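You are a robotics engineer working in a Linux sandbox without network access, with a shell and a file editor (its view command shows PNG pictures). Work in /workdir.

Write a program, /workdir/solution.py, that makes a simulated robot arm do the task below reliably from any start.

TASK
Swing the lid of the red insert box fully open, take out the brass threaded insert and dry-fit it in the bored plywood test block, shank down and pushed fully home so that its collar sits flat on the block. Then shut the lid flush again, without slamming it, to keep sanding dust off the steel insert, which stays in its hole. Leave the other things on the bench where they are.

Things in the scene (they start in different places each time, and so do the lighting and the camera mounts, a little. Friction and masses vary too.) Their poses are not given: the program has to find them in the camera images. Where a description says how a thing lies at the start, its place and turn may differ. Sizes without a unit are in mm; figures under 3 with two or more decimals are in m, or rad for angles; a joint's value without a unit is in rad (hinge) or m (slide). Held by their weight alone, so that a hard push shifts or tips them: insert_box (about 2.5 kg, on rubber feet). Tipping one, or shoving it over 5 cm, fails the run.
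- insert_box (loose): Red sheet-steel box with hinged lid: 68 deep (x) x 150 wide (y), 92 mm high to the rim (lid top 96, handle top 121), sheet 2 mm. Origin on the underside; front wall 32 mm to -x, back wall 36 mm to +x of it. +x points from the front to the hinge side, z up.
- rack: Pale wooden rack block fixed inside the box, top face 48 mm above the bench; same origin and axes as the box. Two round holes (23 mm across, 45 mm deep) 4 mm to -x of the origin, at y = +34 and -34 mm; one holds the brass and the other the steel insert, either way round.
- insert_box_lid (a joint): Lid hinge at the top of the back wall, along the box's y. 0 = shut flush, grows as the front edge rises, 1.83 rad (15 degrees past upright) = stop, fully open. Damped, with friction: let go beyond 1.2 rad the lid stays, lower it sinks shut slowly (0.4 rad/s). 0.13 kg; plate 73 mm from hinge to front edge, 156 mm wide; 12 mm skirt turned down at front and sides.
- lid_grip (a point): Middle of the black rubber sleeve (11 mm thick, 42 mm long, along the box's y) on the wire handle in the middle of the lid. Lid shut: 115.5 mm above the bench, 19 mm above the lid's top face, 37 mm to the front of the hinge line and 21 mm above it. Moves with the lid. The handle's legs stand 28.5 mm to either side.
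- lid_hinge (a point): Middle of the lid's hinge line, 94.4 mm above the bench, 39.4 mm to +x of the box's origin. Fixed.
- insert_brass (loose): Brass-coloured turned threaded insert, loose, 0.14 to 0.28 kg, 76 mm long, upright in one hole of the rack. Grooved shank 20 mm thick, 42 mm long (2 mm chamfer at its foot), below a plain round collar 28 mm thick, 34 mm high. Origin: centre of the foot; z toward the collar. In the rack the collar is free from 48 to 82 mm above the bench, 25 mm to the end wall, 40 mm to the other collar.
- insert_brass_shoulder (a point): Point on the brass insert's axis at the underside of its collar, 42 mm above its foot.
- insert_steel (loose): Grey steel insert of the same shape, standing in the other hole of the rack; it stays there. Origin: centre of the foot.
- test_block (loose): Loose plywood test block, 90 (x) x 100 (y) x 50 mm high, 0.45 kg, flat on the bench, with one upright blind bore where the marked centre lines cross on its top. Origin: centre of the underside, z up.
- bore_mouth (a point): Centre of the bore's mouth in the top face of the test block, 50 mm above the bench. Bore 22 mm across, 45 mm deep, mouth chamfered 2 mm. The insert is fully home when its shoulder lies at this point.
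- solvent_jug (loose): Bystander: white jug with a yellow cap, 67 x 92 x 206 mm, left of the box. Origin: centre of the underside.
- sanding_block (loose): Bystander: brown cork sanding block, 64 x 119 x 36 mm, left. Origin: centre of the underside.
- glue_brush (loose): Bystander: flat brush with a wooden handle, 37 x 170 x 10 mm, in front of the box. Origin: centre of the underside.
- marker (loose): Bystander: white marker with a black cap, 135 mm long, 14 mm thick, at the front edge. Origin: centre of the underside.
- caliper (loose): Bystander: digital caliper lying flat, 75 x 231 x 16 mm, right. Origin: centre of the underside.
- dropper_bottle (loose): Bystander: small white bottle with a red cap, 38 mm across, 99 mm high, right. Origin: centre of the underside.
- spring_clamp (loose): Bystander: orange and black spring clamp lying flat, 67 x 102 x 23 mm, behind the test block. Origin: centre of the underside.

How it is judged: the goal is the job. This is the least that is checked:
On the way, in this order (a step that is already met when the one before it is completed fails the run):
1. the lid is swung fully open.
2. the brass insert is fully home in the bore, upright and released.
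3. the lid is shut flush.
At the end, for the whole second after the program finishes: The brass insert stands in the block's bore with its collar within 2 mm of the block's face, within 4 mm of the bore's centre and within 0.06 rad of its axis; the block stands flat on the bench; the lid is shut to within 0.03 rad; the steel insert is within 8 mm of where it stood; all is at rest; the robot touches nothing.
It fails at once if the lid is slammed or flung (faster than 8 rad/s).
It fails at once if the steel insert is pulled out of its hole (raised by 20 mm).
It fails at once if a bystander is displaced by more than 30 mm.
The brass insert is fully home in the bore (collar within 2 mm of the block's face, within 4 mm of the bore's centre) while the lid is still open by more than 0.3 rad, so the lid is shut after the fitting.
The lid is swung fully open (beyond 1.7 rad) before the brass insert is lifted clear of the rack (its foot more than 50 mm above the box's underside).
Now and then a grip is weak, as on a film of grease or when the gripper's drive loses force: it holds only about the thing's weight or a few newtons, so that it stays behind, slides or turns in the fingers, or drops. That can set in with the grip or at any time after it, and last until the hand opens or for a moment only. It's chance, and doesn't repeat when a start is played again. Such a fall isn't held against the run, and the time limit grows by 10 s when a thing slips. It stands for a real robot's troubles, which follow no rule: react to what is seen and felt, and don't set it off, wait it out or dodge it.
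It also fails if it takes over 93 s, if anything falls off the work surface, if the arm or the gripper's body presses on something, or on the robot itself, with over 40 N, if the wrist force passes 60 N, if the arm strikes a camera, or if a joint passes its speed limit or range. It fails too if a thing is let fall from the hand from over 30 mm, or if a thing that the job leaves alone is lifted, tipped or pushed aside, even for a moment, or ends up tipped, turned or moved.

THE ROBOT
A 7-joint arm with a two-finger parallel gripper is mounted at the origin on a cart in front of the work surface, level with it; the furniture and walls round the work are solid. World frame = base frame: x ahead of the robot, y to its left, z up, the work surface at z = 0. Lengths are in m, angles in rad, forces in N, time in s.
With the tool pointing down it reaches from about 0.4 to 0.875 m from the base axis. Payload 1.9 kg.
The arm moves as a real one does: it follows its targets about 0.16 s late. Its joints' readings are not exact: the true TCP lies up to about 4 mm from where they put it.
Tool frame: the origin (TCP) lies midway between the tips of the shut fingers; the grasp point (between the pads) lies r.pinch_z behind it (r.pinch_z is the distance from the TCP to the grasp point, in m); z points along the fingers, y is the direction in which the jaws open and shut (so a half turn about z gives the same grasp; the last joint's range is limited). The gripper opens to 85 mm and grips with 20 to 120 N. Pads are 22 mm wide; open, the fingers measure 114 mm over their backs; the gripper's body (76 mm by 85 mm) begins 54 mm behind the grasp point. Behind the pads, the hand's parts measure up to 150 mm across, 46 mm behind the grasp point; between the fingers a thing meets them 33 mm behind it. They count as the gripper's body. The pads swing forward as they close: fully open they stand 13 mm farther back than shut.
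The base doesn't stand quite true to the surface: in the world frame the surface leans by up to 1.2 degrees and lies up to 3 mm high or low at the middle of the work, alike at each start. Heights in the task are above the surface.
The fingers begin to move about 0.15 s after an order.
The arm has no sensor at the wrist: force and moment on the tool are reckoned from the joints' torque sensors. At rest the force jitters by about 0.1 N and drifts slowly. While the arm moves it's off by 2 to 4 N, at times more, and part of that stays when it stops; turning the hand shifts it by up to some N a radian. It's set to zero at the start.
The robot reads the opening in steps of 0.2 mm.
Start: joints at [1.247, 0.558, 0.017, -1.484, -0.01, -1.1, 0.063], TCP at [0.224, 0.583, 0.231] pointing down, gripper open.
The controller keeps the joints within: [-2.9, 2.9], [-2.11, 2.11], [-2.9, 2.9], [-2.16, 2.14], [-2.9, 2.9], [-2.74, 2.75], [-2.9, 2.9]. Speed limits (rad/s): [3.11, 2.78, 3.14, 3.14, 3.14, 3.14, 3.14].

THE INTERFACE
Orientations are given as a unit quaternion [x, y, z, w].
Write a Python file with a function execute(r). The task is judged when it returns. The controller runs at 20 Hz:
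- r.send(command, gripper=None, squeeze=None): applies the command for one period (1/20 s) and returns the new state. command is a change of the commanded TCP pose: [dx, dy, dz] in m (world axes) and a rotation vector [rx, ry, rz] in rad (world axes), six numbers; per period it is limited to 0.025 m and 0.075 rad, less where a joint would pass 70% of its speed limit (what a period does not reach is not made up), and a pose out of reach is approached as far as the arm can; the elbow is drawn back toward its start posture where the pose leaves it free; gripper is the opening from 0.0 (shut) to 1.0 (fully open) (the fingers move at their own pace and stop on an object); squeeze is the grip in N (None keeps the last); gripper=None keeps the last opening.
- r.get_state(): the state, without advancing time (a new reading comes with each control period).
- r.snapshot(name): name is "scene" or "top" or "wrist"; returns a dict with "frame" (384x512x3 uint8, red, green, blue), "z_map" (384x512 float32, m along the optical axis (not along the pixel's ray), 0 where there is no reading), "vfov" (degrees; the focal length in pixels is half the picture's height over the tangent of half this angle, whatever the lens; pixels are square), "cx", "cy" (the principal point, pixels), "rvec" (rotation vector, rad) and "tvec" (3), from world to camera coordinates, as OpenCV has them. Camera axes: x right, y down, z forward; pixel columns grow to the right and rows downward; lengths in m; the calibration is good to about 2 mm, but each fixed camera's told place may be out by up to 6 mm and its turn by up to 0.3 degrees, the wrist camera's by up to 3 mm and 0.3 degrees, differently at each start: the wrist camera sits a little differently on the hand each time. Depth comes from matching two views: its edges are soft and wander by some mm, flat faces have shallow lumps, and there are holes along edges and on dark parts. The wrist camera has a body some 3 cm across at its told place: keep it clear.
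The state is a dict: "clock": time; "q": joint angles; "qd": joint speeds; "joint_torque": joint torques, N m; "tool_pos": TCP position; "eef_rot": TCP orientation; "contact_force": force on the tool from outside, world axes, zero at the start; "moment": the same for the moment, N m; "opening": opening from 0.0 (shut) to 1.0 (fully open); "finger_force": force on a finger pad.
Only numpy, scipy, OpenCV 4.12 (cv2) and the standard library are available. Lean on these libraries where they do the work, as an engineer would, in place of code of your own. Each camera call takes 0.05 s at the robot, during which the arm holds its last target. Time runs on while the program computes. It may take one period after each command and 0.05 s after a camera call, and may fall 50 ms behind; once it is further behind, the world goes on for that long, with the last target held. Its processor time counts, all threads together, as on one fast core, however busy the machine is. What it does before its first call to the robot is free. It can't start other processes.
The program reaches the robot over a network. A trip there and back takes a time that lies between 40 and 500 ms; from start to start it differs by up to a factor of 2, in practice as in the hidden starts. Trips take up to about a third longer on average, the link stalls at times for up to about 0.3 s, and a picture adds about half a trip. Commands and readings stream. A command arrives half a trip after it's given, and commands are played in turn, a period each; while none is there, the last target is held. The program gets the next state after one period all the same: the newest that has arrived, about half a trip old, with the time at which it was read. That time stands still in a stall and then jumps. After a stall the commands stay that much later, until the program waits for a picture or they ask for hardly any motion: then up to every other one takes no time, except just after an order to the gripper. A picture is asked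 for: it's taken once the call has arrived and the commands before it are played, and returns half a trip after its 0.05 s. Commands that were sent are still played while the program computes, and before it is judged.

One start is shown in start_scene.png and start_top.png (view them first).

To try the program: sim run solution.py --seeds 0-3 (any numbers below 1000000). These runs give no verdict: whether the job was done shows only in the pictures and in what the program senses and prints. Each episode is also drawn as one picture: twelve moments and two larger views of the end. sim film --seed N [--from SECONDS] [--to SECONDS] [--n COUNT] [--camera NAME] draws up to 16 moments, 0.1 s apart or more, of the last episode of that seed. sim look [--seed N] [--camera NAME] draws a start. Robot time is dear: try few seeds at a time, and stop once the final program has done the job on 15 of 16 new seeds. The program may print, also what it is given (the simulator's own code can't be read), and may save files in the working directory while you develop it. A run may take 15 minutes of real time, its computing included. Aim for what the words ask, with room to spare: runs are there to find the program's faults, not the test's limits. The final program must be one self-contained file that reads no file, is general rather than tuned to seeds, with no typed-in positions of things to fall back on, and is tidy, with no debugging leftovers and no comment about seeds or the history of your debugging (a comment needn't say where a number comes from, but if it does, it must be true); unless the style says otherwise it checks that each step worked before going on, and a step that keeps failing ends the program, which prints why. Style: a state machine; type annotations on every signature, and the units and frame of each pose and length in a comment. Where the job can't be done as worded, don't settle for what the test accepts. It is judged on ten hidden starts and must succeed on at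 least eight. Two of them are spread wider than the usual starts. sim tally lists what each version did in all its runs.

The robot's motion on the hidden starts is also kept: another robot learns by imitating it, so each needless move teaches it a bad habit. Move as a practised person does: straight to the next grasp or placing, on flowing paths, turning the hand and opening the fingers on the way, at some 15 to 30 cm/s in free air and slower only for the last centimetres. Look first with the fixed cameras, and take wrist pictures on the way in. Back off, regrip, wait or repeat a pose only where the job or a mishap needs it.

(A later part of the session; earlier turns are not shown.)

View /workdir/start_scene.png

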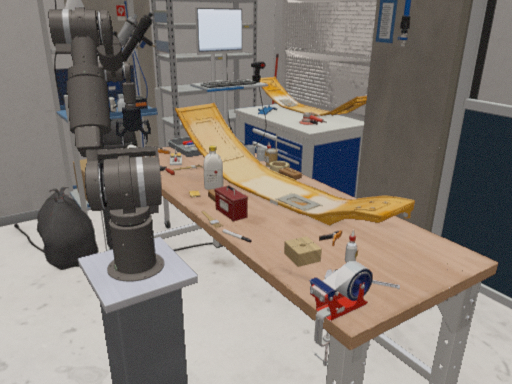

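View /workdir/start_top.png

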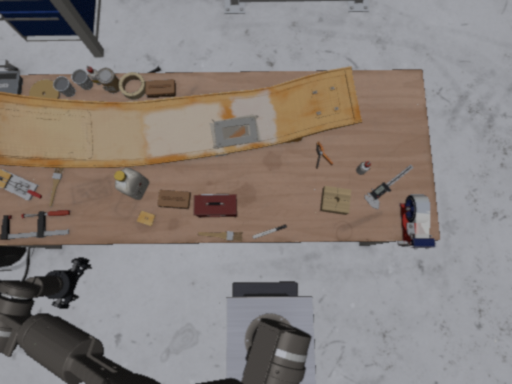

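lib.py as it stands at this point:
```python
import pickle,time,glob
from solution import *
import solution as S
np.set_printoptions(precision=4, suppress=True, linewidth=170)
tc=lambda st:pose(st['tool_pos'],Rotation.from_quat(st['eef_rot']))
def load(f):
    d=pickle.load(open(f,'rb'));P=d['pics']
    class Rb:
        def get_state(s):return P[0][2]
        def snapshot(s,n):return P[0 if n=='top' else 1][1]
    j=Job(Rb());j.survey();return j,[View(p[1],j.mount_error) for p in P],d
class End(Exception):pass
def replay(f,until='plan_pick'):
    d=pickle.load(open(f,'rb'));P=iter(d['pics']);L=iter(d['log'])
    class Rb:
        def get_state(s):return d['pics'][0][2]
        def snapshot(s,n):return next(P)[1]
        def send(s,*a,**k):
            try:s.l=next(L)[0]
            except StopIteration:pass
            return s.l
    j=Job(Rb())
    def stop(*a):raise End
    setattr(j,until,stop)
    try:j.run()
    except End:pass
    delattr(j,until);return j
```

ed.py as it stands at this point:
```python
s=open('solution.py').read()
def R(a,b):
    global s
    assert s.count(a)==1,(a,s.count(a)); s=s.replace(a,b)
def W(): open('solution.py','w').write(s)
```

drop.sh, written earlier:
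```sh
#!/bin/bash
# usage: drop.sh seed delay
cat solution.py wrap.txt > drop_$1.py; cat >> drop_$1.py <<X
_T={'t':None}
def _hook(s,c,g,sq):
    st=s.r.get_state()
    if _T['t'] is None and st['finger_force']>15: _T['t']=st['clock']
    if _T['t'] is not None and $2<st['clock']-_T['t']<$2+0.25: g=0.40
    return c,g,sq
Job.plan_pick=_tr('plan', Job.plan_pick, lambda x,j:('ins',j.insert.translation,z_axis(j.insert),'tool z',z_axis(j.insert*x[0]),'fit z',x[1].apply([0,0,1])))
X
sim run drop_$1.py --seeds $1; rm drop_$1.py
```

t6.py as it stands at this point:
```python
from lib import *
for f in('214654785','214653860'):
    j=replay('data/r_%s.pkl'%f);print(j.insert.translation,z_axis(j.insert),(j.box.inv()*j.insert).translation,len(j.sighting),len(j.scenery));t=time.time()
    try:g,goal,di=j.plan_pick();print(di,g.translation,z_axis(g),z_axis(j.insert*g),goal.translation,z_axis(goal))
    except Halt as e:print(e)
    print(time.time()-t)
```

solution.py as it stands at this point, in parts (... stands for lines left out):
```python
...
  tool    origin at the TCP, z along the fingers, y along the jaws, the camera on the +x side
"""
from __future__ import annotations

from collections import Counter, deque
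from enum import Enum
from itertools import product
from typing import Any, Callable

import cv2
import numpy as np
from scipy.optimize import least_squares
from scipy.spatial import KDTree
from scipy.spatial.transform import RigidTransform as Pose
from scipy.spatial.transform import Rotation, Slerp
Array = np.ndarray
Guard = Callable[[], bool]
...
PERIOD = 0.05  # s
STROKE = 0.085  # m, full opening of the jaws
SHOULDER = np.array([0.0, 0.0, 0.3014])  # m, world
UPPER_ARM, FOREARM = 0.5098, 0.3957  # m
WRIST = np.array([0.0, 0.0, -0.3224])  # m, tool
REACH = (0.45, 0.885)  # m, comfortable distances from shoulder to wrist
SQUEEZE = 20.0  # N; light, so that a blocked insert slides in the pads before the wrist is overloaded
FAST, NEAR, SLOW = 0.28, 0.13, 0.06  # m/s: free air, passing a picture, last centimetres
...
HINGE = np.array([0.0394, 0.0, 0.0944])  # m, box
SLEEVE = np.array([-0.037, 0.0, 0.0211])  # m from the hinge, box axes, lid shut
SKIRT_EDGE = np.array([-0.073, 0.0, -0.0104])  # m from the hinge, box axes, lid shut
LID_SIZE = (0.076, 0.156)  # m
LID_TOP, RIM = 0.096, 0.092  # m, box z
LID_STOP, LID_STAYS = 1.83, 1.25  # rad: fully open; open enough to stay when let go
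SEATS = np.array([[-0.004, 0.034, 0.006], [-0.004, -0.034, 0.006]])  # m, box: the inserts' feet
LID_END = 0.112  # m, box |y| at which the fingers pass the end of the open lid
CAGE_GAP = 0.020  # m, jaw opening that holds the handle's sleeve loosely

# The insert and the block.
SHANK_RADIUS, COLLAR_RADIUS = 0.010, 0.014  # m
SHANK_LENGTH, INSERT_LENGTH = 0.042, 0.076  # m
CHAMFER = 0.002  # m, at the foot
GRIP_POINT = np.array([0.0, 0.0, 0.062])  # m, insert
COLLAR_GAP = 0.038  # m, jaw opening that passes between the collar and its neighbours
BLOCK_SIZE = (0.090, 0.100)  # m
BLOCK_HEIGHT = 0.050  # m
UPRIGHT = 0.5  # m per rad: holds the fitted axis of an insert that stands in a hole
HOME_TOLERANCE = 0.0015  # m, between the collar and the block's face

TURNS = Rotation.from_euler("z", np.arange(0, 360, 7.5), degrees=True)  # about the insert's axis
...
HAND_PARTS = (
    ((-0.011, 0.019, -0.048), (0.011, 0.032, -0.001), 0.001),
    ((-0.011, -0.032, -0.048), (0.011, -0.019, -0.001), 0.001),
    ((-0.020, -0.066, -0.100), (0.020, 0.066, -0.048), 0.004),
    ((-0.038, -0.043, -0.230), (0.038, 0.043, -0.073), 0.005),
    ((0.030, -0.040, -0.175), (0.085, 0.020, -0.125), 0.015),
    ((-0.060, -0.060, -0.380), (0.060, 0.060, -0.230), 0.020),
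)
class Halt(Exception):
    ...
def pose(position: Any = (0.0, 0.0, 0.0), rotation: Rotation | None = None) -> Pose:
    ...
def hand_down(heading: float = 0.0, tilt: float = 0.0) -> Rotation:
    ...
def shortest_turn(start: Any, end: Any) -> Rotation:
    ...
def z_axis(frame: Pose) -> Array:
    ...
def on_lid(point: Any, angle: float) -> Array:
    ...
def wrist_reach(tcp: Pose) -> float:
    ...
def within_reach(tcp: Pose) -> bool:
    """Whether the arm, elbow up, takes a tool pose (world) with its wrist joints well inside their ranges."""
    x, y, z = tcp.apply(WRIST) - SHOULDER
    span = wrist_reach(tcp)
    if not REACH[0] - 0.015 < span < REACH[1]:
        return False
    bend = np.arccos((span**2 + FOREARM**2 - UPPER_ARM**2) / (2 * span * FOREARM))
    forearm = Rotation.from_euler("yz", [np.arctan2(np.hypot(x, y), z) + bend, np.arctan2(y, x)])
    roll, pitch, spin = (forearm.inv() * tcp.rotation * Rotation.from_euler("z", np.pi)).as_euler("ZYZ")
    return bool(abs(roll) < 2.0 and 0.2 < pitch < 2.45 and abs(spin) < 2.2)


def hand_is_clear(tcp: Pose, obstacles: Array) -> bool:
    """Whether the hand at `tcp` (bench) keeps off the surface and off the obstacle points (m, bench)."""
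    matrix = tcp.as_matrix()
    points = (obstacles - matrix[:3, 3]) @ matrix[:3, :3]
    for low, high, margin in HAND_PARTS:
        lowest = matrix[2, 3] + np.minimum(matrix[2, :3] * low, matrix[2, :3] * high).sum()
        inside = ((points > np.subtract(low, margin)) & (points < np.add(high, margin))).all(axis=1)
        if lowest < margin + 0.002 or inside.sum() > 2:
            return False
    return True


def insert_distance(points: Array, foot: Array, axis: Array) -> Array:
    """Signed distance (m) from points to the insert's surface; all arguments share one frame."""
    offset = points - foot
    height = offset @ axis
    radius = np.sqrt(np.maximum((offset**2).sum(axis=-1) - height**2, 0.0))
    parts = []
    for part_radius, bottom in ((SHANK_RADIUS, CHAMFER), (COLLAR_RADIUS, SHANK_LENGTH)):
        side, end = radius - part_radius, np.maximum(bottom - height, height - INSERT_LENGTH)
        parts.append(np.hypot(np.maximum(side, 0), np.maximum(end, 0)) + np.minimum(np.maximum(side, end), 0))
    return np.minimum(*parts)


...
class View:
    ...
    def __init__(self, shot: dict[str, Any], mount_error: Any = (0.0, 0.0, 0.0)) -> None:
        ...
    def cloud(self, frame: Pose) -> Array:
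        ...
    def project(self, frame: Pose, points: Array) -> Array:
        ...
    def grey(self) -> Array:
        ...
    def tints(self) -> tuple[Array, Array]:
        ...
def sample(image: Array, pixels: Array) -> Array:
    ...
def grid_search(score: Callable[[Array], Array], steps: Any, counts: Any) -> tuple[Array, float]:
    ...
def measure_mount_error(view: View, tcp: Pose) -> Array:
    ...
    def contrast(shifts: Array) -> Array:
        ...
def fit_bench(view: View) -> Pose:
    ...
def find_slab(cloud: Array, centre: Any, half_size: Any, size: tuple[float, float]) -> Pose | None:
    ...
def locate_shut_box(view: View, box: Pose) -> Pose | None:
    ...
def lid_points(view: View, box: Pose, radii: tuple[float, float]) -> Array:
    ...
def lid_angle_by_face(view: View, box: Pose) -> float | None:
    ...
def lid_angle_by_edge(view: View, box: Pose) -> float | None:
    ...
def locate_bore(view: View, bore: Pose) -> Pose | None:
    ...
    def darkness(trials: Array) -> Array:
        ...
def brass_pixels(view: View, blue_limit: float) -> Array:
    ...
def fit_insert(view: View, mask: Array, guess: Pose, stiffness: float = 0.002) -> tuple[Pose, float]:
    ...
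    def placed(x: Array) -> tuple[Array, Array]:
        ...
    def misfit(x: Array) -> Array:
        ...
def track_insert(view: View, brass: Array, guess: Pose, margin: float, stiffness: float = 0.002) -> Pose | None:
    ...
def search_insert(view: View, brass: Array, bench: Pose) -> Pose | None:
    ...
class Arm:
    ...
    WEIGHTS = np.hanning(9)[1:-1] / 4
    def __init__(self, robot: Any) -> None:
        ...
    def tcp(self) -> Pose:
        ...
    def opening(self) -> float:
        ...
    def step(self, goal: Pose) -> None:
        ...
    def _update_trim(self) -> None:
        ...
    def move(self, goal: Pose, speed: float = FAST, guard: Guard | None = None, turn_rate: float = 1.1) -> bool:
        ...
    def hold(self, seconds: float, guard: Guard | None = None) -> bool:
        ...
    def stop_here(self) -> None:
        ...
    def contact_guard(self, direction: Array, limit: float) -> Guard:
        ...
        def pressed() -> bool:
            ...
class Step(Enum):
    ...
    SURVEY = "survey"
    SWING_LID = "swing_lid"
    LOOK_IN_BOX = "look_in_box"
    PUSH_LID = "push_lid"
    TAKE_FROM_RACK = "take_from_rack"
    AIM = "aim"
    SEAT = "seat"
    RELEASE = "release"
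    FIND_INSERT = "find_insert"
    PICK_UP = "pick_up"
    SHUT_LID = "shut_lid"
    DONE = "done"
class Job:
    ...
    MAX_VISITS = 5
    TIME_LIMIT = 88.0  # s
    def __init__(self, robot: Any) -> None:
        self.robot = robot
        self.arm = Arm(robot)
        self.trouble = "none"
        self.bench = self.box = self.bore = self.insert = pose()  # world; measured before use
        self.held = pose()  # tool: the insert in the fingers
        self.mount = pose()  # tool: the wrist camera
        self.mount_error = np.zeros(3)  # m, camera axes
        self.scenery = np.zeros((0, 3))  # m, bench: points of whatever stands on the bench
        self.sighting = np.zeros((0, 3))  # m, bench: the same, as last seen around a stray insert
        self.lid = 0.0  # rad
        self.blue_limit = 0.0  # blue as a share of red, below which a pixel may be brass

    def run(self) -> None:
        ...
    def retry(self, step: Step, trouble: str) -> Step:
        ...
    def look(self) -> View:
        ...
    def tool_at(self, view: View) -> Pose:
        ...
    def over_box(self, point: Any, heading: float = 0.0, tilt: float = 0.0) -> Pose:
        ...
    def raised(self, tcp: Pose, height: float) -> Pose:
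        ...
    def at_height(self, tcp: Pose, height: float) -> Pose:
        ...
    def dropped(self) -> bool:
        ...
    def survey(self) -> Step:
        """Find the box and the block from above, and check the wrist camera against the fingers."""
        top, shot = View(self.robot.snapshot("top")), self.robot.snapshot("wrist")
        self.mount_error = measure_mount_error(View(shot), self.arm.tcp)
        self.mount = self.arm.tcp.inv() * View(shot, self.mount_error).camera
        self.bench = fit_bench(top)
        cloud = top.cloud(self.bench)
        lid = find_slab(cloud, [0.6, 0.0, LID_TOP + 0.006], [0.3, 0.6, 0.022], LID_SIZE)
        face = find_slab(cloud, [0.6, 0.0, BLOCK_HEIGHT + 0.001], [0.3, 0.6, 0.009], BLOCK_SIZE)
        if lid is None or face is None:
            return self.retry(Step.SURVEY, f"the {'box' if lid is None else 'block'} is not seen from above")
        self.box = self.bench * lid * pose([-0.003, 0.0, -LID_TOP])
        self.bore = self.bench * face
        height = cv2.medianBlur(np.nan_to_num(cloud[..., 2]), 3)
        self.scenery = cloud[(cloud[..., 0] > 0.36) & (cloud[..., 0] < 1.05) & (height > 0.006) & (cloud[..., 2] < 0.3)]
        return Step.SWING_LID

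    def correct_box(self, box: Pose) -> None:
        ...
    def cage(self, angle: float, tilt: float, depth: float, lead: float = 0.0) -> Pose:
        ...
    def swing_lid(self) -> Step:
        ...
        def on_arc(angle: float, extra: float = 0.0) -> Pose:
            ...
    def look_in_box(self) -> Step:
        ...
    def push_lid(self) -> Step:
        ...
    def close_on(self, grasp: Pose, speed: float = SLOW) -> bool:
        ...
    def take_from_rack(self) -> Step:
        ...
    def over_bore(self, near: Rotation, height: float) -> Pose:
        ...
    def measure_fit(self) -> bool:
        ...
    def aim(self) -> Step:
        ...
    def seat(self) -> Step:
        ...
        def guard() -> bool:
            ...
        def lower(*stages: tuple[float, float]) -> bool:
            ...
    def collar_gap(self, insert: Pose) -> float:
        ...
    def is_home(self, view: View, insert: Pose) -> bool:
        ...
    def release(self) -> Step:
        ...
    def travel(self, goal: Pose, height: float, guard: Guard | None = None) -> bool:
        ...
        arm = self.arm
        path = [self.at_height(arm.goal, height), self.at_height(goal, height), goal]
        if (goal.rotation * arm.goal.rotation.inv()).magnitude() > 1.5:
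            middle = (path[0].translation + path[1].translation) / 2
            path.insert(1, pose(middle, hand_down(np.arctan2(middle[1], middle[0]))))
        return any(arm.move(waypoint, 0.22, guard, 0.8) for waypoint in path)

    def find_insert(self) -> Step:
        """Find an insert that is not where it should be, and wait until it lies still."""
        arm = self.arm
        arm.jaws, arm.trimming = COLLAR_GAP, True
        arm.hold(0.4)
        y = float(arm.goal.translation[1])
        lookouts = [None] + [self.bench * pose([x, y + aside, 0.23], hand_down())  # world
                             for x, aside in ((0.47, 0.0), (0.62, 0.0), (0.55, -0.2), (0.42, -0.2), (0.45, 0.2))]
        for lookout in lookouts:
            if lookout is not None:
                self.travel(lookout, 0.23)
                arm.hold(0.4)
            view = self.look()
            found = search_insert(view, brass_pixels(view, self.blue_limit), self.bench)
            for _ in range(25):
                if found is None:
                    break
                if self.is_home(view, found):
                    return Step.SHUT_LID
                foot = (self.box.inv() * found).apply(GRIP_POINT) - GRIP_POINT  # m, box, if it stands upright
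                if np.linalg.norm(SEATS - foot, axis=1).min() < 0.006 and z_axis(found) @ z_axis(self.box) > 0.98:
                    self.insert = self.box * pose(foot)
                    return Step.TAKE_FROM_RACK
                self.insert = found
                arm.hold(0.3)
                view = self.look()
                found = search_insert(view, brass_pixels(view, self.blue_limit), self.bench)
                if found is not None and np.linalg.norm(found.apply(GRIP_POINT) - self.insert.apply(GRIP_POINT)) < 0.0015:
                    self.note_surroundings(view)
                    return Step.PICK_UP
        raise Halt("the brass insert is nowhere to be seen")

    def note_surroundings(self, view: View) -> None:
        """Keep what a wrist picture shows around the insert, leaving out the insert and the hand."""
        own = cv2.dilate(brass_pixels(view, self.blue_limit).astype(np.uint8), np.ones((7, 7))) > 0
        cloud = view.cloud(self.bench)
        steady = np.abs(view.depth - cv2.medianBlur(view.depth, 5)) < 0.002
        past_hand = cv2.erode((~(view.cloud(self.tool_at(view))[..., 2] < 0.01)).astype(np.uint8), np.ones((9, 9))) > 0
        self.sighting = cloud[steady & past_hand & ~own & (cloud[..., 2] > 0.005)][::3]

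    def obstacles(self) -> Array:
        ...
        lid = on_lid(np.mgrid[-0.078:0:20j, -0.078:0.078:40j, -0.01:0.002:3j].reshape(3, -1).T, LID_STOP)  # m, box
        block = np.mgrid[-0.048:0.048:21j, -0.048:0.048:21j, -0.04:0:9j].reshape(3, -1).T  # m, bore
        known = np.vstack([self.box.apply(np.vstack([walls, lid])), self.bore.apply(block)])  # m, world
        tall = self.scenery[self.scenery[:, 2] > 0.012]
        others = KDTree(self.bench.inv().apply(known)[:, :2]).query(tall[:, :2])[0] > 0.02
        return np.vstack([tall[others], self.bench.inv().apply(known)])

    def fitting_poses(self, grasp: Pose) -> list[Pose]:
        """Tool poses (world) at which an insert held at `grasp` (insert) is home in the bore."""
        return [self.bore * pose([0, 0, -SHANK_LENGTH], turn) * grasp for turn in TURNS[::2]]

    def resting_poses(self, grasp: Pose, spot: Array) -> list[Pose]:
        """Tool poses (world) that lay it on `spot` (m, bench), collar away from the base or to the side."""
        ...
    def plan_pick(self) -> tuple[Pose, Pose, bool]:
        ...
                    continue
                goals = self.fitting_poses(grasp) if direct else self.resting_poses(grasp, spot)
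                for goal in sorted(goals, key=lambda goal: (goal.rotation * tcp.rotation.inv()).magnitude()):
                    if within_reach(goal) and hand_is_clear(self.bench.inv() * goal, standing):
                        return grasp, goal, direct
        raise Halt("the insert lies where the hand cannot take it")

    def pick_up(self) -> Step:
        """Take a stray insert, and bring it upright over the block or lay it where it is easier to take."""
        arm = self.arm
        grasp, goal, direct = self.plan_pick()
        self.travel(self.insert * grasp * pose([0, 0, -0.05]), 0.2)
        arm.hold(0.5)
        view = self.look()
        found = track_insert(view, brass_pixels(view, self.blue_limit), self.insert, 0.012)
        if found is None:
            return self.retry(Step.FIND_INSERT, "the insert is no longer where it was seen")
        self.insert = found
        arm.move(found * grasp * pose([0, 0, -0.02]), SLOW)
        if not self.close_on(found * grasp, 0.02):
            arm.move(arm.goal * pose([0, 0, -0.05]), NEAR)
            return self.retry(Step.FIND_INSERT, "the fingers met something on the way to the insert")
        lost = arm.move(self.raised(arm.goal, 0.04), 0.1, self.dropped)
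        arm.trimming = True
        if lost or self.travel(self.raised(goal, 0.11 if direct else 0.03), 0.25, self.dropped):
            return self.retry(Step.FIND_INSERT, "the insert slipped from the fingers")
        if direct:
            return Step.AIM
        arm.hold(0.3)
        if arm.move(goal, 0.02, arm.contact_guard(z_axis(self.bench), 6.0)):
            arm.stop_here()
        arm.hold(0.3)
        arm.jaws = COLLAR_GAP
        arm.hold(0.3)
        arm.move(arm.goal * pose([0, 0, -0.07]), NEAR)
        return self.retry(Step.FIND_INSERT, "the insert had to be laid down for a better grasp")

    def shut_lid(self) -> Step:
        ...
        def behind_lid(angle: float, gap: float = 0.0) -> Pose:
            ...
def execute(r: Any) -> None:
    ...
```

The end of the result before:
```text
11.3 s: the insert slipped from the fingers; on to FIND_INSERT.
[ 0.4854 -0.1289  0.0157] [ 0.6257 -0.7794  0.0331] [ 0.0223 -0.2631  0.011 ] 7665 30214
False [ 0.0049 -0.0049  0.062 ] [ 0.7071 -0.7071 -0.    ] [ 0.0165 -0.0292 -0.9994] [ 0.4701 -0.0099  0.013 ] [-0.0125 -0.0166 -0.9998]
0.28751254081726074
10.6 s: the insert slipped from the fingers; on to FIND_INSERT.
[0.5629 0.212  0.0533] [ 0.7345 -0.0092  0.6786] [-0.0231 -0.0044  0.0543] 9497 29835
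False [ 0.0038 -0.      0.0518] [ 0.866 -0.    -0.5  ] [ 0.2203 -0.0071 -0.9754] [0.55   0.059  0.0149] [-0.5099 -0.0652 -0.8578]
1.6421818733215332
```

```bash
cd /workdir; sed -i "s/'fit z',x\[1\].apply(\[0,0,1\])/'goal',x[1].translation,z_axis(x[1]),x[2]/" drop.sh; ./drop.sh 7 1.3 >o1 & ./drop.sh 6 0.8 >o2 & ./drop.sh 9 1.15 > o3 & ./drop.sh 10 0.6 > o4 & wait; cat o1 o2 o3 o4
```

```text
seed 7: ran (68.03 s, 2.36 s of it while the program computed)
  peaks (forces smoothed over 0.04 s; joint_speed as a share of its limit): {'wrist_N': 20.4, 'joint_speed': 0.38}
  printed:
        face 1.583
        edge 1.838
        boxshift [-0.1928 -2.9732 -0.3641] blue 0.471 box [ 0.492   0.1348 -0.0003]
    11.3 s: the insert slipped from the fingers; on to FIND_INSERT.
        gap (-68.8, array([-25.1873,  70.4184]))
        plan ('ins', array([ 0.4854, -0.1289,  0.0152]), array([ 0.6257, -0.7794,  0.0331]), 'tool z', array([ 0.0165, -0.0292, -0.9994]), 'goal', array([ 0.4701, -0.0099,  0.0125]), array([-0.0125, -0.0166, -0.9998]), False)
    23.6 s: the insert had to be laid down for a better grasp; on to FIND_INSERT.
        gap (-68.8, array([-11.8601, 246.5839]))
        plan ('ins', array([0.4229, 0.0315, 0.0146]), array([ 0.7532, -0.6577,  0.0128]), 'tool z', array([ 0.0367,  0.0226, -0.9991]), 'goal', array([ 0.4701, -0.0099,  0.0125]), array([-0.0125, -0.0166, -0.9998]), False)
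    34.2 s: the insert had to be laid down for a better grasp; on to FIND_INSERT.
        gap (-68.7, array([-11.2818, 246.2453]))
        plan ('ins', array([0.4231, 0.031 , 0.0145]), array([ 0.7596, -0.6502,  0.0144]), 'tool z', array([ 0.0342,  0.0178, -0.9993]), 'goal', array([ 0.4701, -0.0099,  0.0125]), array([-0.0125, -0.0166, -0.9998]), False)
    44.9 s: the insert had to be laid down for a better grasp; on to FIND_INSERT.
        gap (-68.9, array([-11.609 , 246.3408]))
        plan ('ins', array([0.4231, 0.0312, 0.0146]), array([ 0.7556, -0.655 ,  0.0106]), 'tool z', array([ 0.0347,  0.0239, -0.9991]), 'goal', array([ 0.4701, -0.0099,  0.0125]), array([-0.0125, -0.0166, -0.9998]), False)
    55.7 s: the insert had to be laid down for a better grasp; on to FIND_INSERT.
        gap (-68.6, array([-11.3614, 246.0422]))
        plan ('ins', array([0.4234, 0.0311, 0.0141]), array([ 0.755 , -0.6553,  0.0216]), 'tool z', array([ 0.0407,  0.0139, -0.9991]), 'goal', array([ 0.4701, -0.0099,  0.0125]), array([-0.0125, -0.0166, -0.9998]), False)
    66.3 s: the insert had to be laid down for a better grasp; on to FIND_INSERT.
    Stopped: out of tries or time at FIND_INSERT; last trouble: the insert had to be laid down for a better grasp.
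    data/r_214802165.pkl
seed 7 drawn, picture: /workdir/pics/film_34_7.png
1 run
seed 6: ran (64.09 s, 7.18 s of it while the program computed)
  peaks (forces smoothed over 0.04 s; joint_speed as a share of its limit): {'wrist_N': 24.14, 'joint_speed': 0.37}
  printed:
        face 1.517
        edge 1.839
        boxshift [ 1.2378 -3.7716 -0.2277] blue 0.467 box [ 0.5853  0.2151 -0.0015]
    10.6 s: the insert slipped from the fingers; on to FIND_INSERT.
        gap (22.7, array([184.2187, 248.805 ]))
        plan ('ins', array([0.5629, 0.2118, 0.0531]), array([ 0.7345, -0.0092,  0.6786]), 'tool z', array([ 0.2203, -0.0071, -0.9754]), 'goal', array([0.55  , 0.059 , 0.0147]), array([-0.5099, -0.0652, -0.8578]), False)
    18.2 s: the insert slipped from the fingers; on to FIND_INSERT.
        gap (23.1, array([184.1121, 250.0663]))
        plan ('ins', array([0.563 , 0.2123, 0.0528]), array([0.726 , 0.0025, 0.6877]), 'tool z', array([ 0.2326, -0.002 , -0.9726]), 'goal', array([ 0.4902, -0.2719,  0.0202]), array([-0.5024, -0.1128, -0.8572]), False)
    32.3 s: the insert had to be laid down for a better grasp; on to FIND_INSERT.
        gap (-69.7, array([ -39.5266, -187.5246]))
        plan ('ins', array([ 0.4405, -0.2523,  0.0173]), array([ 0.9579, -0.2871,  0.0076]), 'tool z', array([-0.0039, -0.0393, -0.9992]), 'goal', array([0.5601, 0.0601, 0.0114]), array([-0.0147, -0.0139, -0.9998]), False)
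    45.3 s: the insert had to be laid down for a better grasp; on to FIND_INSERT.
        gap (-69.5, array([101.2767, 117.2513]))
        plan ('ins', array([0.5089, 0.0954, 0.0131]), array([ 0.8308, -0.5562,  0.0183]), 'tool z', array([ 0.037 ,  0.0223, -0.9991]), 'goal', array([0.5601, 0.0601, 0.0114]), array([-0.0147, -0.0139, -0.9998]), False)
    56.3 s: the insert had to be laid down for a better grasp; on to FIND_INSERT.
        gap (-69.4, array([ 98.5649, 118.9117]))
        plan ('ins', array([0.5089, 0.0947, 0.0133]), array([ 0.8349, -0.5502,  0.0155]), 'tool z', array([ 0.0329,  0.0219, -0.9992]), 'goal', array([0.5601, 0.0601, 0.0114]), array([-0.0147, -0.0139, -0.9998]), False)
    62.4 s: the insert slipped from the fingers; on to FIND_INSERT.
    Stopped: out of tries or time at FIND_INSERT; last trouble: the insert slipped from the fingers.
    data/r_214838394.pkl
seed 6 drawn, picture: /workdir/pics/film_35_6.png
1 run
seed 9: ran (72.14 s, 2.58 s of it while the program computed)
  peaks (forces smoothed over 0.04 s; joint_speed as a share of its limit): {'wrist_N': 19.55, 'joint_speed': 0.36}
  printed:
        face 1.503
        edge 1.838
        boxshift [ 2.4431 -2.4405 -0.3223] blue 0.487 box [0.455  0.1574 0.0024]
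    11.0 s: the insert slipped from the fingers; on to FIND_INSERT.
        gap (-70.3, array([111.129 , 160.2352]))
        plan ('ins', array([0.4937, 0.0217, 0.0152]), array([ 0.2678, -0.9626,  0.0415]), 'tool z', array([-0.033 , -0.0522, -0.9981]), 'goal', array([ 0.5301, -0.0199,  0.0136]), array([-0.0132, -0.0095, -0.9999]), False)
    24.3 s: the insert had to be laid down for a better grasp; on to FIND_INSERT.
        gap (-71.6, array([135.6348, 150.6438]))
        plan ('ins', array([0.5212, 0.0417, 0.0152]), array([ 0.1301, -0.9913,  0.0195]), 'tool z', array([-0.0046, -0.0203, -0.9998]), 'goal', array([ 0.5301, -0.0199,  0.0136]), array([-0.0132, -0.0095, -0.9999]), False)
    34.8 s: the insert had to be laid down for a better grasp; on to FIND_INSERT.
        gap (-71.5, array([135.5621, 150.3475]))
        plan ('ins', array([0.5218, 0.0416, 0.0151]), array([ 0.123 , -0.9921,  0.0234]), 'tool z', array([ 0.0024, -0.0232, -0.9997]), 'goal', array([ 0.5301, -0.0199,  0.0136]), array([-0.0132, -0.0095, -0.9999]), False)
    45.3 s: the insert had to be laid down for a better grasp; on to FIND_INSERT.
        gap (-71.5, array([135.6804, 149.9873]))
        plan ('ins', array([0.5216, 0.0415, 0.0151]), array([ 0.133 , -0.9908,  0.0232]), 'tool z', array([-0.0083, -0.0245, -0.9997]), 'goal', array([ 0.5301, -0.0199,  0.0136]), array([-0.0132, -0.0095, -0.9999]), False)
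    59.7 s: the insert had to be laid down for a better grasp; on to FIND_INSERT.
        gap (-71.5, array([137.4669, 149.8287]))
        plan ('ins', array([0.5221, 0.043 , 0.0146]), array([ 0.1386, -0.9899,  0.0295]), 'tool z', array([-0.0188, -0.0324, -0.9993]), 'goal', array([ 0.5601, -0.0799,  0.0138]), array([-0.0132, -0.0095, -0.9999]), False)
    70.4 s: the insert had to be laid down for a better grasp; on to FIND_INSERT.
    Stopped: out of tries or time at FIND_INSERT; last trouble: the insert had to be laid down for a better grasp.
    data/r_214810217.pkl
seed 9 drawn, picture: /workdir/pics/film_36_9.png
1 run
seed 10: ran (28.32 s, 0.63 s of it while the program computed)
  peaks (forces smoothed over 0.04 s; joint_speed as a share of its limit): {'wrist_N': 14.42, 'joint_speed': 0.4}
  printed:
        face 1.58
        edge 1.818
        boxshift [ 1.38   -2.3075 -0.1635] blue 0.486 box [ 0.4757  0.1451 -0.0006]
    10.5 s: the insert slipped from the fingers; on to FIND_INSERT.
        gap (-61.1, array([-390.7794,  -61.3482]))
        gap (-1.4, array([-203.4833, -115.9043]))
    15.9 s: the insert slipped from the fingers; on to FIND_INSERT.
        gap (-1.5, array([-204.4819, -117.1263]))
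        fit (True, array([ 0.0069, -0.0006,  0.055 ]), array([-0.0769,  0.013 , -0.997 ]))
        gap (0.5, array([ 0.0198, -0.1834]))
        gap (-0.2, array([-0.2342,  0.0143]))
        face -0.001
    Done at 26.8 s.
    data/r_214774843.pkl
seed 10 drawn, picture: /workdir/pics/film_33_10.png
1 run
```

```bash
cd /workdir; cat >> lib.py <<'E'
def replay_n(f,n,until='plan_pick'):
    d=pickle.load(open(f,'rb'));P=iter(d['pics']);L=iter(d['log'])
    class Rb:
        def get_state(s):return d['pics'][0][2]
        def snapshot(s,n):return next(P)[1]
        def send(s,*a,**k):
            try:s.l=next(L)[0]
            except StopIteration:pass
            return s.l
    j=Job(Rb());c=[0];o=getattr(j,until)
    def stop(*a):
        c[0]+=1
        if c[0]==n:raise End
        return o(*a)
    setattr(j,until,stop)
    try:j.run()
    except End:pass
    delattr(j,until);return j
E
cat > t7.py <<'E'
from lib import *
for f,n in(('214802165',2),('214838394',3),('214810217',2)):
    j=replay_n('data/r_%s.pkl'%f,n);st=j.obstacles();ar=np.vstack([st,j.sighting]);print((j.bench.inv()*j.insert).apply(GRIP_POINT))
    j.robot=j.arm=None;pickle.dump({k:(v.as_matrix() if isinstance(v,Pose) else v) for k,v in j.__dict__.items()},open('data/j_%s.pk'%f,'wb'))
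    for sg in(1,-1):
        grip=pose(GRIP_POINT,hand_down(0,sg*np.pi/4))*pose([0,0,.004]);i=np.argmin((j.insert.rotation*TURNS).apply(z_axis(grip))[:,2]);g=pose(rotation=TURNS[i])*grip;t=j.insert*g
        print(sg,within_reach(t),wrist_reach(t),hand_is_clear(j.bench.inv()*t,st),hand_is_clear(j.bench.inv()*t,j.sighting),hand_is_clear(j.bench.inv()*t,np.zeros((0,3))),[int(within_reach(p))+2*hand_is_clear(j.bench.inv()*p,st) for p in j.fitting_poses(g)])
ims=[]
for f,idx in(('214838394',range(7,11)),('214774843',range(5,13))):
    j,V,d=load('data/r_%s.pkl'%f);ims+=[cv2.putText(V[i].rgb[...,::-1].copy(),'%.1f'%d['pics'][i][2]['clock'],(5,20),0,.7,(0,255,0),2) for i in idx if i<len(V)]
    for l in d['log']:
        s=l[0]
        if (f=='214838394' and 16.8<s['clock']<18.3) or (f!='214838394' and 14.8<s['clock']<16):print(s['clock'],s['tool_pos'],s['contact_force'].round(1),round(s['opening']*85,1),round(s['finger_force'],1))
ims+=[ims[0]*0]*(12-len(ims));cv2.imwrite('a.png',np.vstack([np.hstack(ims[i:i+4]) for i in(0,4,8)]))
E
python3 t7.py
```

View /workdir/a.png

```text
11.3 s: the insert slipped from the fingers; on to FIND_INSERT.
23.6 s: the insert had to be laid down for a better grasp; on to FIND_INSERT.
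[ 0.4695 -0.0094  0.0129]
1 False 0.6540064462366567 False False False [2, 2, 3, 3, 3, 3, 3, 3, 3, 3, 3, 3, 3, 3, 3, 3, 3, 3, 3, 3, 3, 3, 2, 2]
-1 True 0.6540064462366567 False False False [2, 2, 2, 2, 2, 2, 2, 2, 2, 2, 2, 2, 2, 2, 2, 2, 2, 2, 2, 2, 2, 2, 2, 2]
10.6 s: the insert slipped from the fingers; on to FIND_INSERT.
18.2 s: the insert slipped from the fingers; on to FIND_INSERT.
32.3 s: the insert had to be laid down for a better grasp; on to FIND_INSERT.
[ 0.4998 -0.2699  0.011 ]
1 False 0.7919466082888911 False False False [2, 2, 2, 2, 3, 3, 3, 3, 3, 3, 3, 3, 3, 3, 3, 3, 3, 3, 3, 3, 3, 2, 2, 2]
-1 True 0.7919466082888911 False False False [2, 2, 2, 2, 2, 2, 2, 2, 2, 2, 2, 2, 2, 2, 2, 2, 2, 2, 2, 2, 2, 2, 2, 2]
11.0 s: the insert slipped from the fingers; on to FIND_INSERT.
23.2 s: the insert had to be laid down for a better grasp; on to FIND_INSERT.
[ 0.5291 -0.0201  0.0128]
1 False 0.6108279084513561 False False False [2, 2, 2, 3, 3, 3, 1, 1, 3, 3, 3, 1, 1, 1, 1, 3, 3, 3, 3, 3, 3, 3, 2, 2]
-1 True 0.6108279084513563 False False False [2, 2, 2, 2, 2, 2, 2, 2, 2, 2, 2, 2, 2, 2, 2, 2, 2, 2, 2, 2, 2, 2, 2, 2]
16.8167 [0.6004 0.2115 0.0972] [ 2.3 -6.5  1.3] 37.9 0.0
16.8667 [0.6008 0.2109 0.0962] [ 1.4 -6.2  1.7] 37.9 0.0
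16.9167 [0.6011 0.2105 0.0952] [ 2.1 -5.6  1.2] 37.9 0.0
16.9667 [0.6014 0.2102 0.0942] [ 2.3 -4.7  1.3] 37.9 0.0
17.0167 [0.6017 0.2099 0.0932] [ 2.7 -5.6  0.9] 37.9 0.0
17.05 [0.6018 0.2098 0.0925] [ 3.1 -5.2  1.2] 37.9 0.0
17.05 [0.6018 0.2098 0.0925] [ 3.1 -5.2  1.2] 37.9 0.0
17.05 [0.6018 0.2098 0.0925] [ 3.1 -5.2  1.2] 37.9 0.0
17.2167 [0.6022 0.2104 0.0892] [ 2.6 -4.4  1. ] 37.9 0.0
17.2667 [0.6021 0.2108 0.0884] [ 1.6 -4.   1. ] 37.9 0.0
17.3167 [0.6021 0.2111 0.088 ] [ 1.3 -3.8  0.8] 37.9 0.0
17.3667 [0.6022 0.2113 0.0877] [ 2.1 -3.8  1.2] 37.9 0.0
17.4167 [0.6023 0.2114 0.0873] [ 2.3 -3.7  1.3] 37.9 0.0
17.4667 [0.6024 0.2114 0.0869] [ 2.2 -3.9  1.3] 37.9 0.0
17.5167 [0.6024 0.2114 0.0865] [ 2.2 -4.1  1.4] 37.9 0.0
17.5667 [0.6024 0.2114 0.0862] [ 1.9 -3.9  0.9] 34.5 0.0
17.6167 [0.6022 0.2117 0.086 ] [ 2.8 -1.9  3. ] 27.4 7.9
17.6667 [0.6021 0.2117 0.086 ] [ 2.8 -2.8  3.4] 26.7 23.6
17.7167 [0.6021 0.2118 0.086 ] [ 3.  -3.4  3.5] 26.7 23.6
17.7667 [0.6021 0.2118 0.086 ] [ 3.2 -3.4  3.9] 26.7 23.6
17.8167 [0.602  0.2118 0.086 ] [ 1.5 -3.5  1.8] 26.7 23.4
17.8667 [0.6012 0.2115 0.086 ] [ 3.6 -2.3 -0.2] 26.9 21.5
17.9167 [0.5998 0.2108 0.0869] [ 3.1 -2.9  0.6] 27.4 7.4
17.9667 [0.5991 0.2105 0.0896] [ 1.8 -3.6 -1.5] 27.4 5.2
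18.0167 [0.5997 0.2108 0.0942] [ 0.7 -5.5 -0.6] 27.4 1.7
18.0667 [0.6006 0.2114 0.0998] [ 0.5 -4.8  2. ] 24.8 3.4
18.1167 [0.6012 0.2119 0.1058] [-2.6 -4.2  5.1] 18.4 4.5
18.1667 [0.602  0.2123 0.1118] [ 0.7 -4.9  1.4] 10.3 0.0
18.2167 [0.6028 0.2128 0.1178] [ 2.9 -3.6  2.3] 2.3 0.0
18.2667 [0.603 0.213 0.124] [ 1.8 -4.5  1.3] 0.0 0.0
14.825 [0.4673 0.1174 0.0805] [ 1.5  2.7 -0.4] 37.9 0.2
14.875 [0.4674 0.1166 0.0772] [ 2.6  0.9 -1.2] 37.9 0.0
14.925 [0.4675 0.1159 0.0741] [ 1.3  2.2 -0.1] 37.9 0.0
14.975 [0.4675 0.1153 0.0711] [ 0.9  2.7 -0.7] 37.9 0.0
15.025 [0.4675 0.1147 0.0683] [ 1.9  2.  -1.3] 37.9 0.0
15.075 [0.4673 0.1141 0.0659] [ 2.1  2.6 -0.3] 37.9 0.0
15.125 [0.4672 0.1138 0.064 ] [ 2.3  2.  -1. ] 37.9 0.0
15.175 [0.4672 0.1135 0.0628] [ 2.2  2.1 -0.6] 37.5 0.0
15.225 [0.4672 0.1133 0.0622] [ 1.8  2.4 -0.2] 30.8 0.4
15.275 [0.4673 0.1132 0.0622] [0.4 4.2 5.1] 26.9 21.1
15.325 [0.4673 0.1132 0.0622] [0.8 4.  6. ] 26.9 21.2
15.375 [0.4673 0.1132 0.0622] [0.7 4.1 6.3] 26.9 21.2
15.425 [0.4673 0.1132 0.0622] [0.8 4.1 6.2] 26.9 21.2
15.475 [0.4673 0.1132 0.0622] [ 2.2  2.7 -1.7] 26.9 20.6
15.525 [0.4664 0.1131 0.063 ] [ 1.8  2.5 -0.7] 27.4 8.6
15.575 [0.4649 0.113  0.0649] [ 1.6  0.7 -1.3] 27.4 8.0
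15.625 [0.4636 0.113  0.068 ] [ 1.6  2.6 -2.7] 27.4 7.0
15.675 [0.4623 0.1131 0.0719] [ 2.2  2.5 -3.3] 27.4 5.6
15.725 [0.4618 0.1135 0.0766] [ 0.5  0.6 -1.5] 27.4 3.8
15.775 [0.4629 0.114  0.082 ] [ 1.3  1.1 -1.7] 26.9 3.5
15.825 [0.4645 0.1138 0.088 ] [ 1.5  0.4 -1.6] 19.1 0.0
15.875 [0.4657 0.1136 0.0944] [ 0.4  0.3 -1.2] 11.0 0.0
15.925 [0.4662 0.1136 0.1016] [ 1.4  1.  -0.9] 3.2 0.0
15.975 [0.4664 0.1139 0.1101] [-0.6  1.3 -0.7] 0.0 0.0
```

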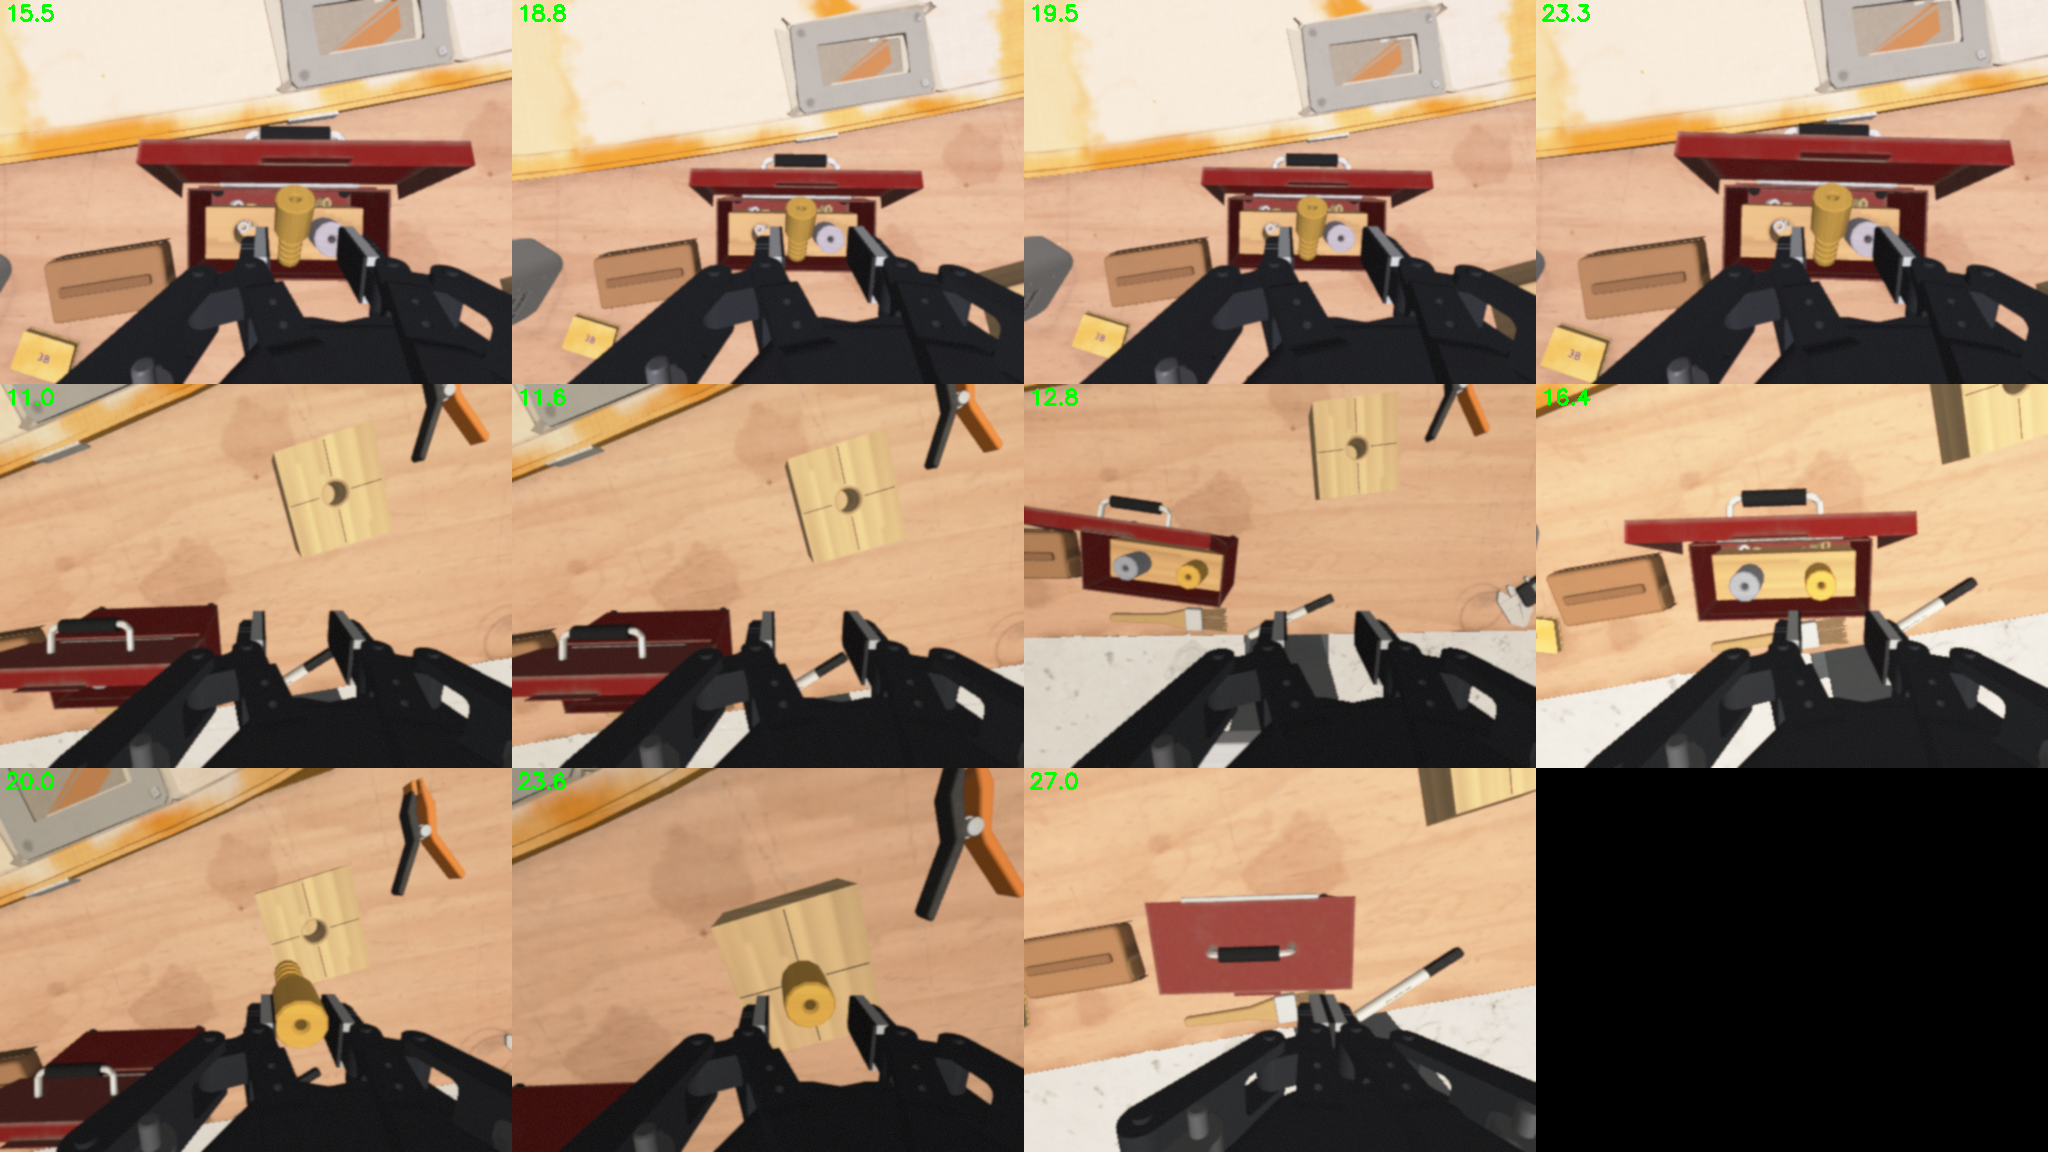

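```bash
cd /workdir; python3 - <<'E'
from ed import *
import ed
s=ed.s
a=s.index("    def fitting_poses(self");b=s.index("    def pick_up(self)")
new='''    def takeable(self, tcp: Pose, obstacles: Array) -> bool:
        """Whether a tool pose (world) is within reach and clear of the obstacles (m, bench)."""
        return within_reach(tcp) and hand_is_clear(self.bench.inv() * tcp, obstacles)

    def clear_grasps(self, insert: Pose, grips: list[Pose], obstacles: Array) -> Iterator[Pose]:
        """The grips (insert), turned about its axis, by which an insert (world) can be taken; best first."""
        options = []
        for grip in grips:
            leans = np.arccos(-(insert.rotation * TURNS).apply(z_axis(grip))[:, 2])
            cost = leans**2 + np.arccos(-z_axis(grip)[2]) ** 2 / 2 + 30 * abs(grip.translation[2] - 0.058)
            options += [(cost[i], grip, i) for i in np.flatnonzero(leans < 1.0)]
        for _, grip, i in sorted(options, key=lambda option: option[0]):
            grasp = pose(rotation=TURNS[i]) * grip
            tcp = insert * grasp
            if all(self.takeable(p, obstacles) for p in
                   (tcp, tcp * pose([0, 0, -0.025]), tcp * pose([0, 0, -0.05]), self.raised(tcp, 0.03))):
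                yield grasp

    def fitting_poses(self, grasp: Pose, near: Rotation, obstacles: Array) -> Iterator[Pose]:
        """Clear tool poses (world) with an insert held at `grasp` (insert) home; least turned from `near` first."""
        poses = [self.bore * pose([0, 0, -SHANK_LENGTH], turn) * grasp for turn in TURNS[::2]]
        poses.sort(key=lambda tcp: (tcp.rotation * near.inv()).magnitude())
        return (tcp for tcp in poses if self.takeable(tcp, obstacles))

    def plan_pick(self) -> tuple[Pose, Pose, bool]:
        """A clear grasp (insert) on a stray insert, the tool's goal (world), and whether that is the bore.

        If no grasp lets the hand fit the insert, the goal is a free spot from which one does.
        """
        standing = self.obstacles()
        around = np.vstack([standing, self.sighting])
        fitting = [grip for grip in make_grips(COLLAR_GRIPS, (0, 15, 30, 45, 55))
                   if next(self.fitting_poses(grip, self.arm.goal.rotation, standing), None) is not None]
        for grasp in self.clear_grasps(self.insert, fitting, around):
            for goal in self.fitting_poses(grasp, (self.insert * grasp).rotation, standing):
                return grasp, goal, True

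        spots = np.mgrid[0.48:0.57:10j, -0.35:0.35:71j].reshape(2, -1).T  # m, bench
        room = KDTree(np.vstack([self.scenery, around])[:, :2]).query(spots)[0]
        spot = spots[np.argmax(np.minimum(room, 0.12) - 0.05 * np.abs(spots[:, 1] - self.bore.translation[1]))]
        rests = [self.bench * pose([*spot, COLLAR_RADIUS + 0.002], Rotation.from_euler("yz", [np.pi / 2, heading]))
                 * pose(-GRIP_POINT) for heading in np.radians(np.arange(-100, 101, 25))]  # world, -x up
        rests = [rest for rest in rests if next(self.clear_grasps(rest, fitting, standing), None) is not None]
        moving = make_grips(COLLAR_GRIPS, (45, 60, 75, 90, 105)) + make_grips((0.026,), (90, 105))
        for grasp in self.clear_grasps(self.insert, moving, around):
            hand_up = pose(rotation=Rotation.from_euler("z", -np.arctan2(z_axis(grasp)[1], z_axis(grasp)[0])))
            goals = [rest * hand_up * grasp for rest in rests]
            goals.sort(key=lambda tcp: (tcp.rotation * (self.insert * grasp).rotation.inv()).magnitude())
            for goal in goals:
                if self.takeable(goal, standing):
                    return grasp, goal, False
        raise Halt("the insert lies where the hand cannot take it")

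'''
ed.s=s[:a]+new+s[b:]
R("from typing import Any, Callable","from typing import Any, Callable, Iterator")
R("def insert_distance(",'''def make_grips(heights: tuple[float, ...], pitches: tuple[float, ...]) -> list[Pose]:
    """Tool poses (insert) at `heights` (m) on the axis, pitched off it to either side by `pitches` (degrees)."""
    angles = np.radians(sorted({sign * pitch for pitch in pitches for sign in (1, -1)}))
    return [pose([0, 0, height], hand_down(0.0, angle)) * pose([0, 0, 0.007 - 0.0035 * abs(np.sin(2 * angle))])
            for height, angle in product(heights, angles)]


def insert_distance(''')
R("COLLAR_GAP = ","COLLAR_GRIPS = (0.062, 0.068, 0.054)  # m, insert z: where a stray insert may be gripped\nCOLLAR_GAP = ")
R("abs(spin) < 2.2","abs(spin) < 2.55")
R("lowest < margin + 0.002","lowest < margin + 0.001")
R('''        own = cv2.dilate(''','''        self.bench = fit_bench(view)
        own = cv2.dilate(''')
R('''        self.scenery = cloud[(cloud[..., 0] > 0.36) & (cloud[..., 0] < 1.05) & (height > 0.006) & (cloud[..., 2] < 0.3)]
''','''        points = cloud[(cloud[..., 0] > 0.36) & (cloud[..., 0] < 1.05) & (height > 0.006) & (cloud[..., 2] < 0.3)]
        self.scenery = points[(np.abs(lid.inv().apply(points)[:, :2]) > [0.055, 0.095]).any(axis=1)]
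''')
R("points of whatever stands on the bench","points of what stands on the bench, but for the box")
R("the same, as last seen around a stray insert","points last seen around a stray insert")
ed.s=ed.s.replace("search_insert(view, brass_pixels(view, self.blue_limit), self.bench)","self.search(view)")
R('''    def find_insert(self)''','''    def search(self, view: View) -> Pose | None:
        """The insert's pose (world) in a wrist picture, passing over yellow things that were there at the start."""
        brass = brass_pixels(view, self.blue_limit)
        seen = brass & (view.depth > 0)
        tall = self.scenery[self.scenery[:, 2] > 0.01]
        brass[seen] = KDTree(tall).query(view.cloud(self.bench)[seen], distance_upper_bound=0.007)[0] > 0.007
        return search_insert(view, brass, self.bench)

    def find_insert(self)''')
W()
E
cat > t8.py <<'E'
from lib import *
for f in('214802165','214838394','214810217'):
    j,V,d=load('data/r_%s.pkl'%f);sc=j.scenery
    for k,v in pickle.load(open('data/j_%s.pk'%f,'rb')).items():
        if k in('bench','box','bore','insert'):setattr(j,k,Pose.from_matrix(v))
        elif k=='sighting':j.sighting=v
    t=time.time();z=(j.bench.inv()*j.insert).apply(GRIP_POINT)[2];j.insert=pose([0,0,.0135-z])*j.insert
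    for rot in(0,2.5):
        j.insert=pose(j.insert.apply(GRIP_POINT),Rotation.from_euler('z',rot)*j.insert.rotation)*pose(-GRIP_POINT)
        if rot:j.sighting=j.sighting[:0]
        try:g,goal,di=j.plan_pick();print(di,g.translation,z_axis(g),z_axis(j.insert*g),goal.translation,z_axis(goal),z_axis(goal*g.inv()),(goal*g.inv()).translation)
        except Halt as e:print(e)
        print(time.time()-t)
j,V,d=load('data/r_214774843.pkl');j.blue_limit=.486
for i in(5,6,7,8):
    t=time.time();x=j.search(V[i]);print(None if x is None else x.translation,time.time()-t)
E
python3 t8.py
```

```text
True [ 0.0024 -0.0019  0.0599] [ 0.6499 -0.4987 -0.5736] [-0.4019  0.3958 -0.8257] [ 0.5741 -0.2349  0.0711] [-0.2214 -0.8    -0.5577] [0.0125 0.0166 0.9998] [ 0.5742 -0.2329  0.0112]
0.4154989719390869
False [ 0.004  -0.0031  0.0526] [ 0.7663 -0.588  -0.2588] [ 0.0128 -0.2493 -0.9683] [ 0.4741 -0.0027  0.0137] [-0.1784  0.1822 -0.9669] [ 0.6428 -0.766   0.0047] [0.4403 0.0377 0.0186]
2.6591508388519287
False [ 0.0047 -0.0019  0.0606] [ 0.8924 -0.3696 -0.2588] [-0.2622  0.041  -0.9642] [0.5692 0.0611 0.0123] [-0.1806  0.1849 -0.966 ] [ 0.6428 -0.766   0.0012] [0.5303 0.1077 0.0173]
1.1167781352996826
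False [ 0.0049 -0.0013  0.0606] [ 0.933  -0.25   -0.2588] [ 0.0837 -0.2644 -0.9608] [0.5703 0.0614 0.0123] [ 0.0307  0.2414 -0.9699] [-0.1735 -0.9847  0.0162] [0.5809 0.1212 0.0164]
2.3024632930755615
False [ 0.0004 -0.0034  0.06  ] [ 0.113  -0.8586 -0.5   ] [-0.069   0.4781 -0.8756] [ 0.5396 -0.008   0.016 ] [-0.1408  0.4747 -0.8688] [ 0.2589 -0.9659  0.0058] [0.5241 0.05   0.0191]
1.5946099758148193
False [ 0.0009 -0.0033  0.06  ] [ 0.2241 -0.8365 -0.5   ] [-0.3296 -0.3691 -0.869 ] [ 0.5388 -0.0114  0.016 ] [-0.3328 -0.3912 -0.858 ] [ 0.6427  0.766  -0.0158] [ 0.5003 -0.0574  0.0204]
3.3172502517700195
None 0.018901586532592773
None 0.020728349685668945
[0.4655 0.1149 0.0068] 0.08390450477600098
[0.4643 0.1121 0.0064] 0.07048535346984863
```

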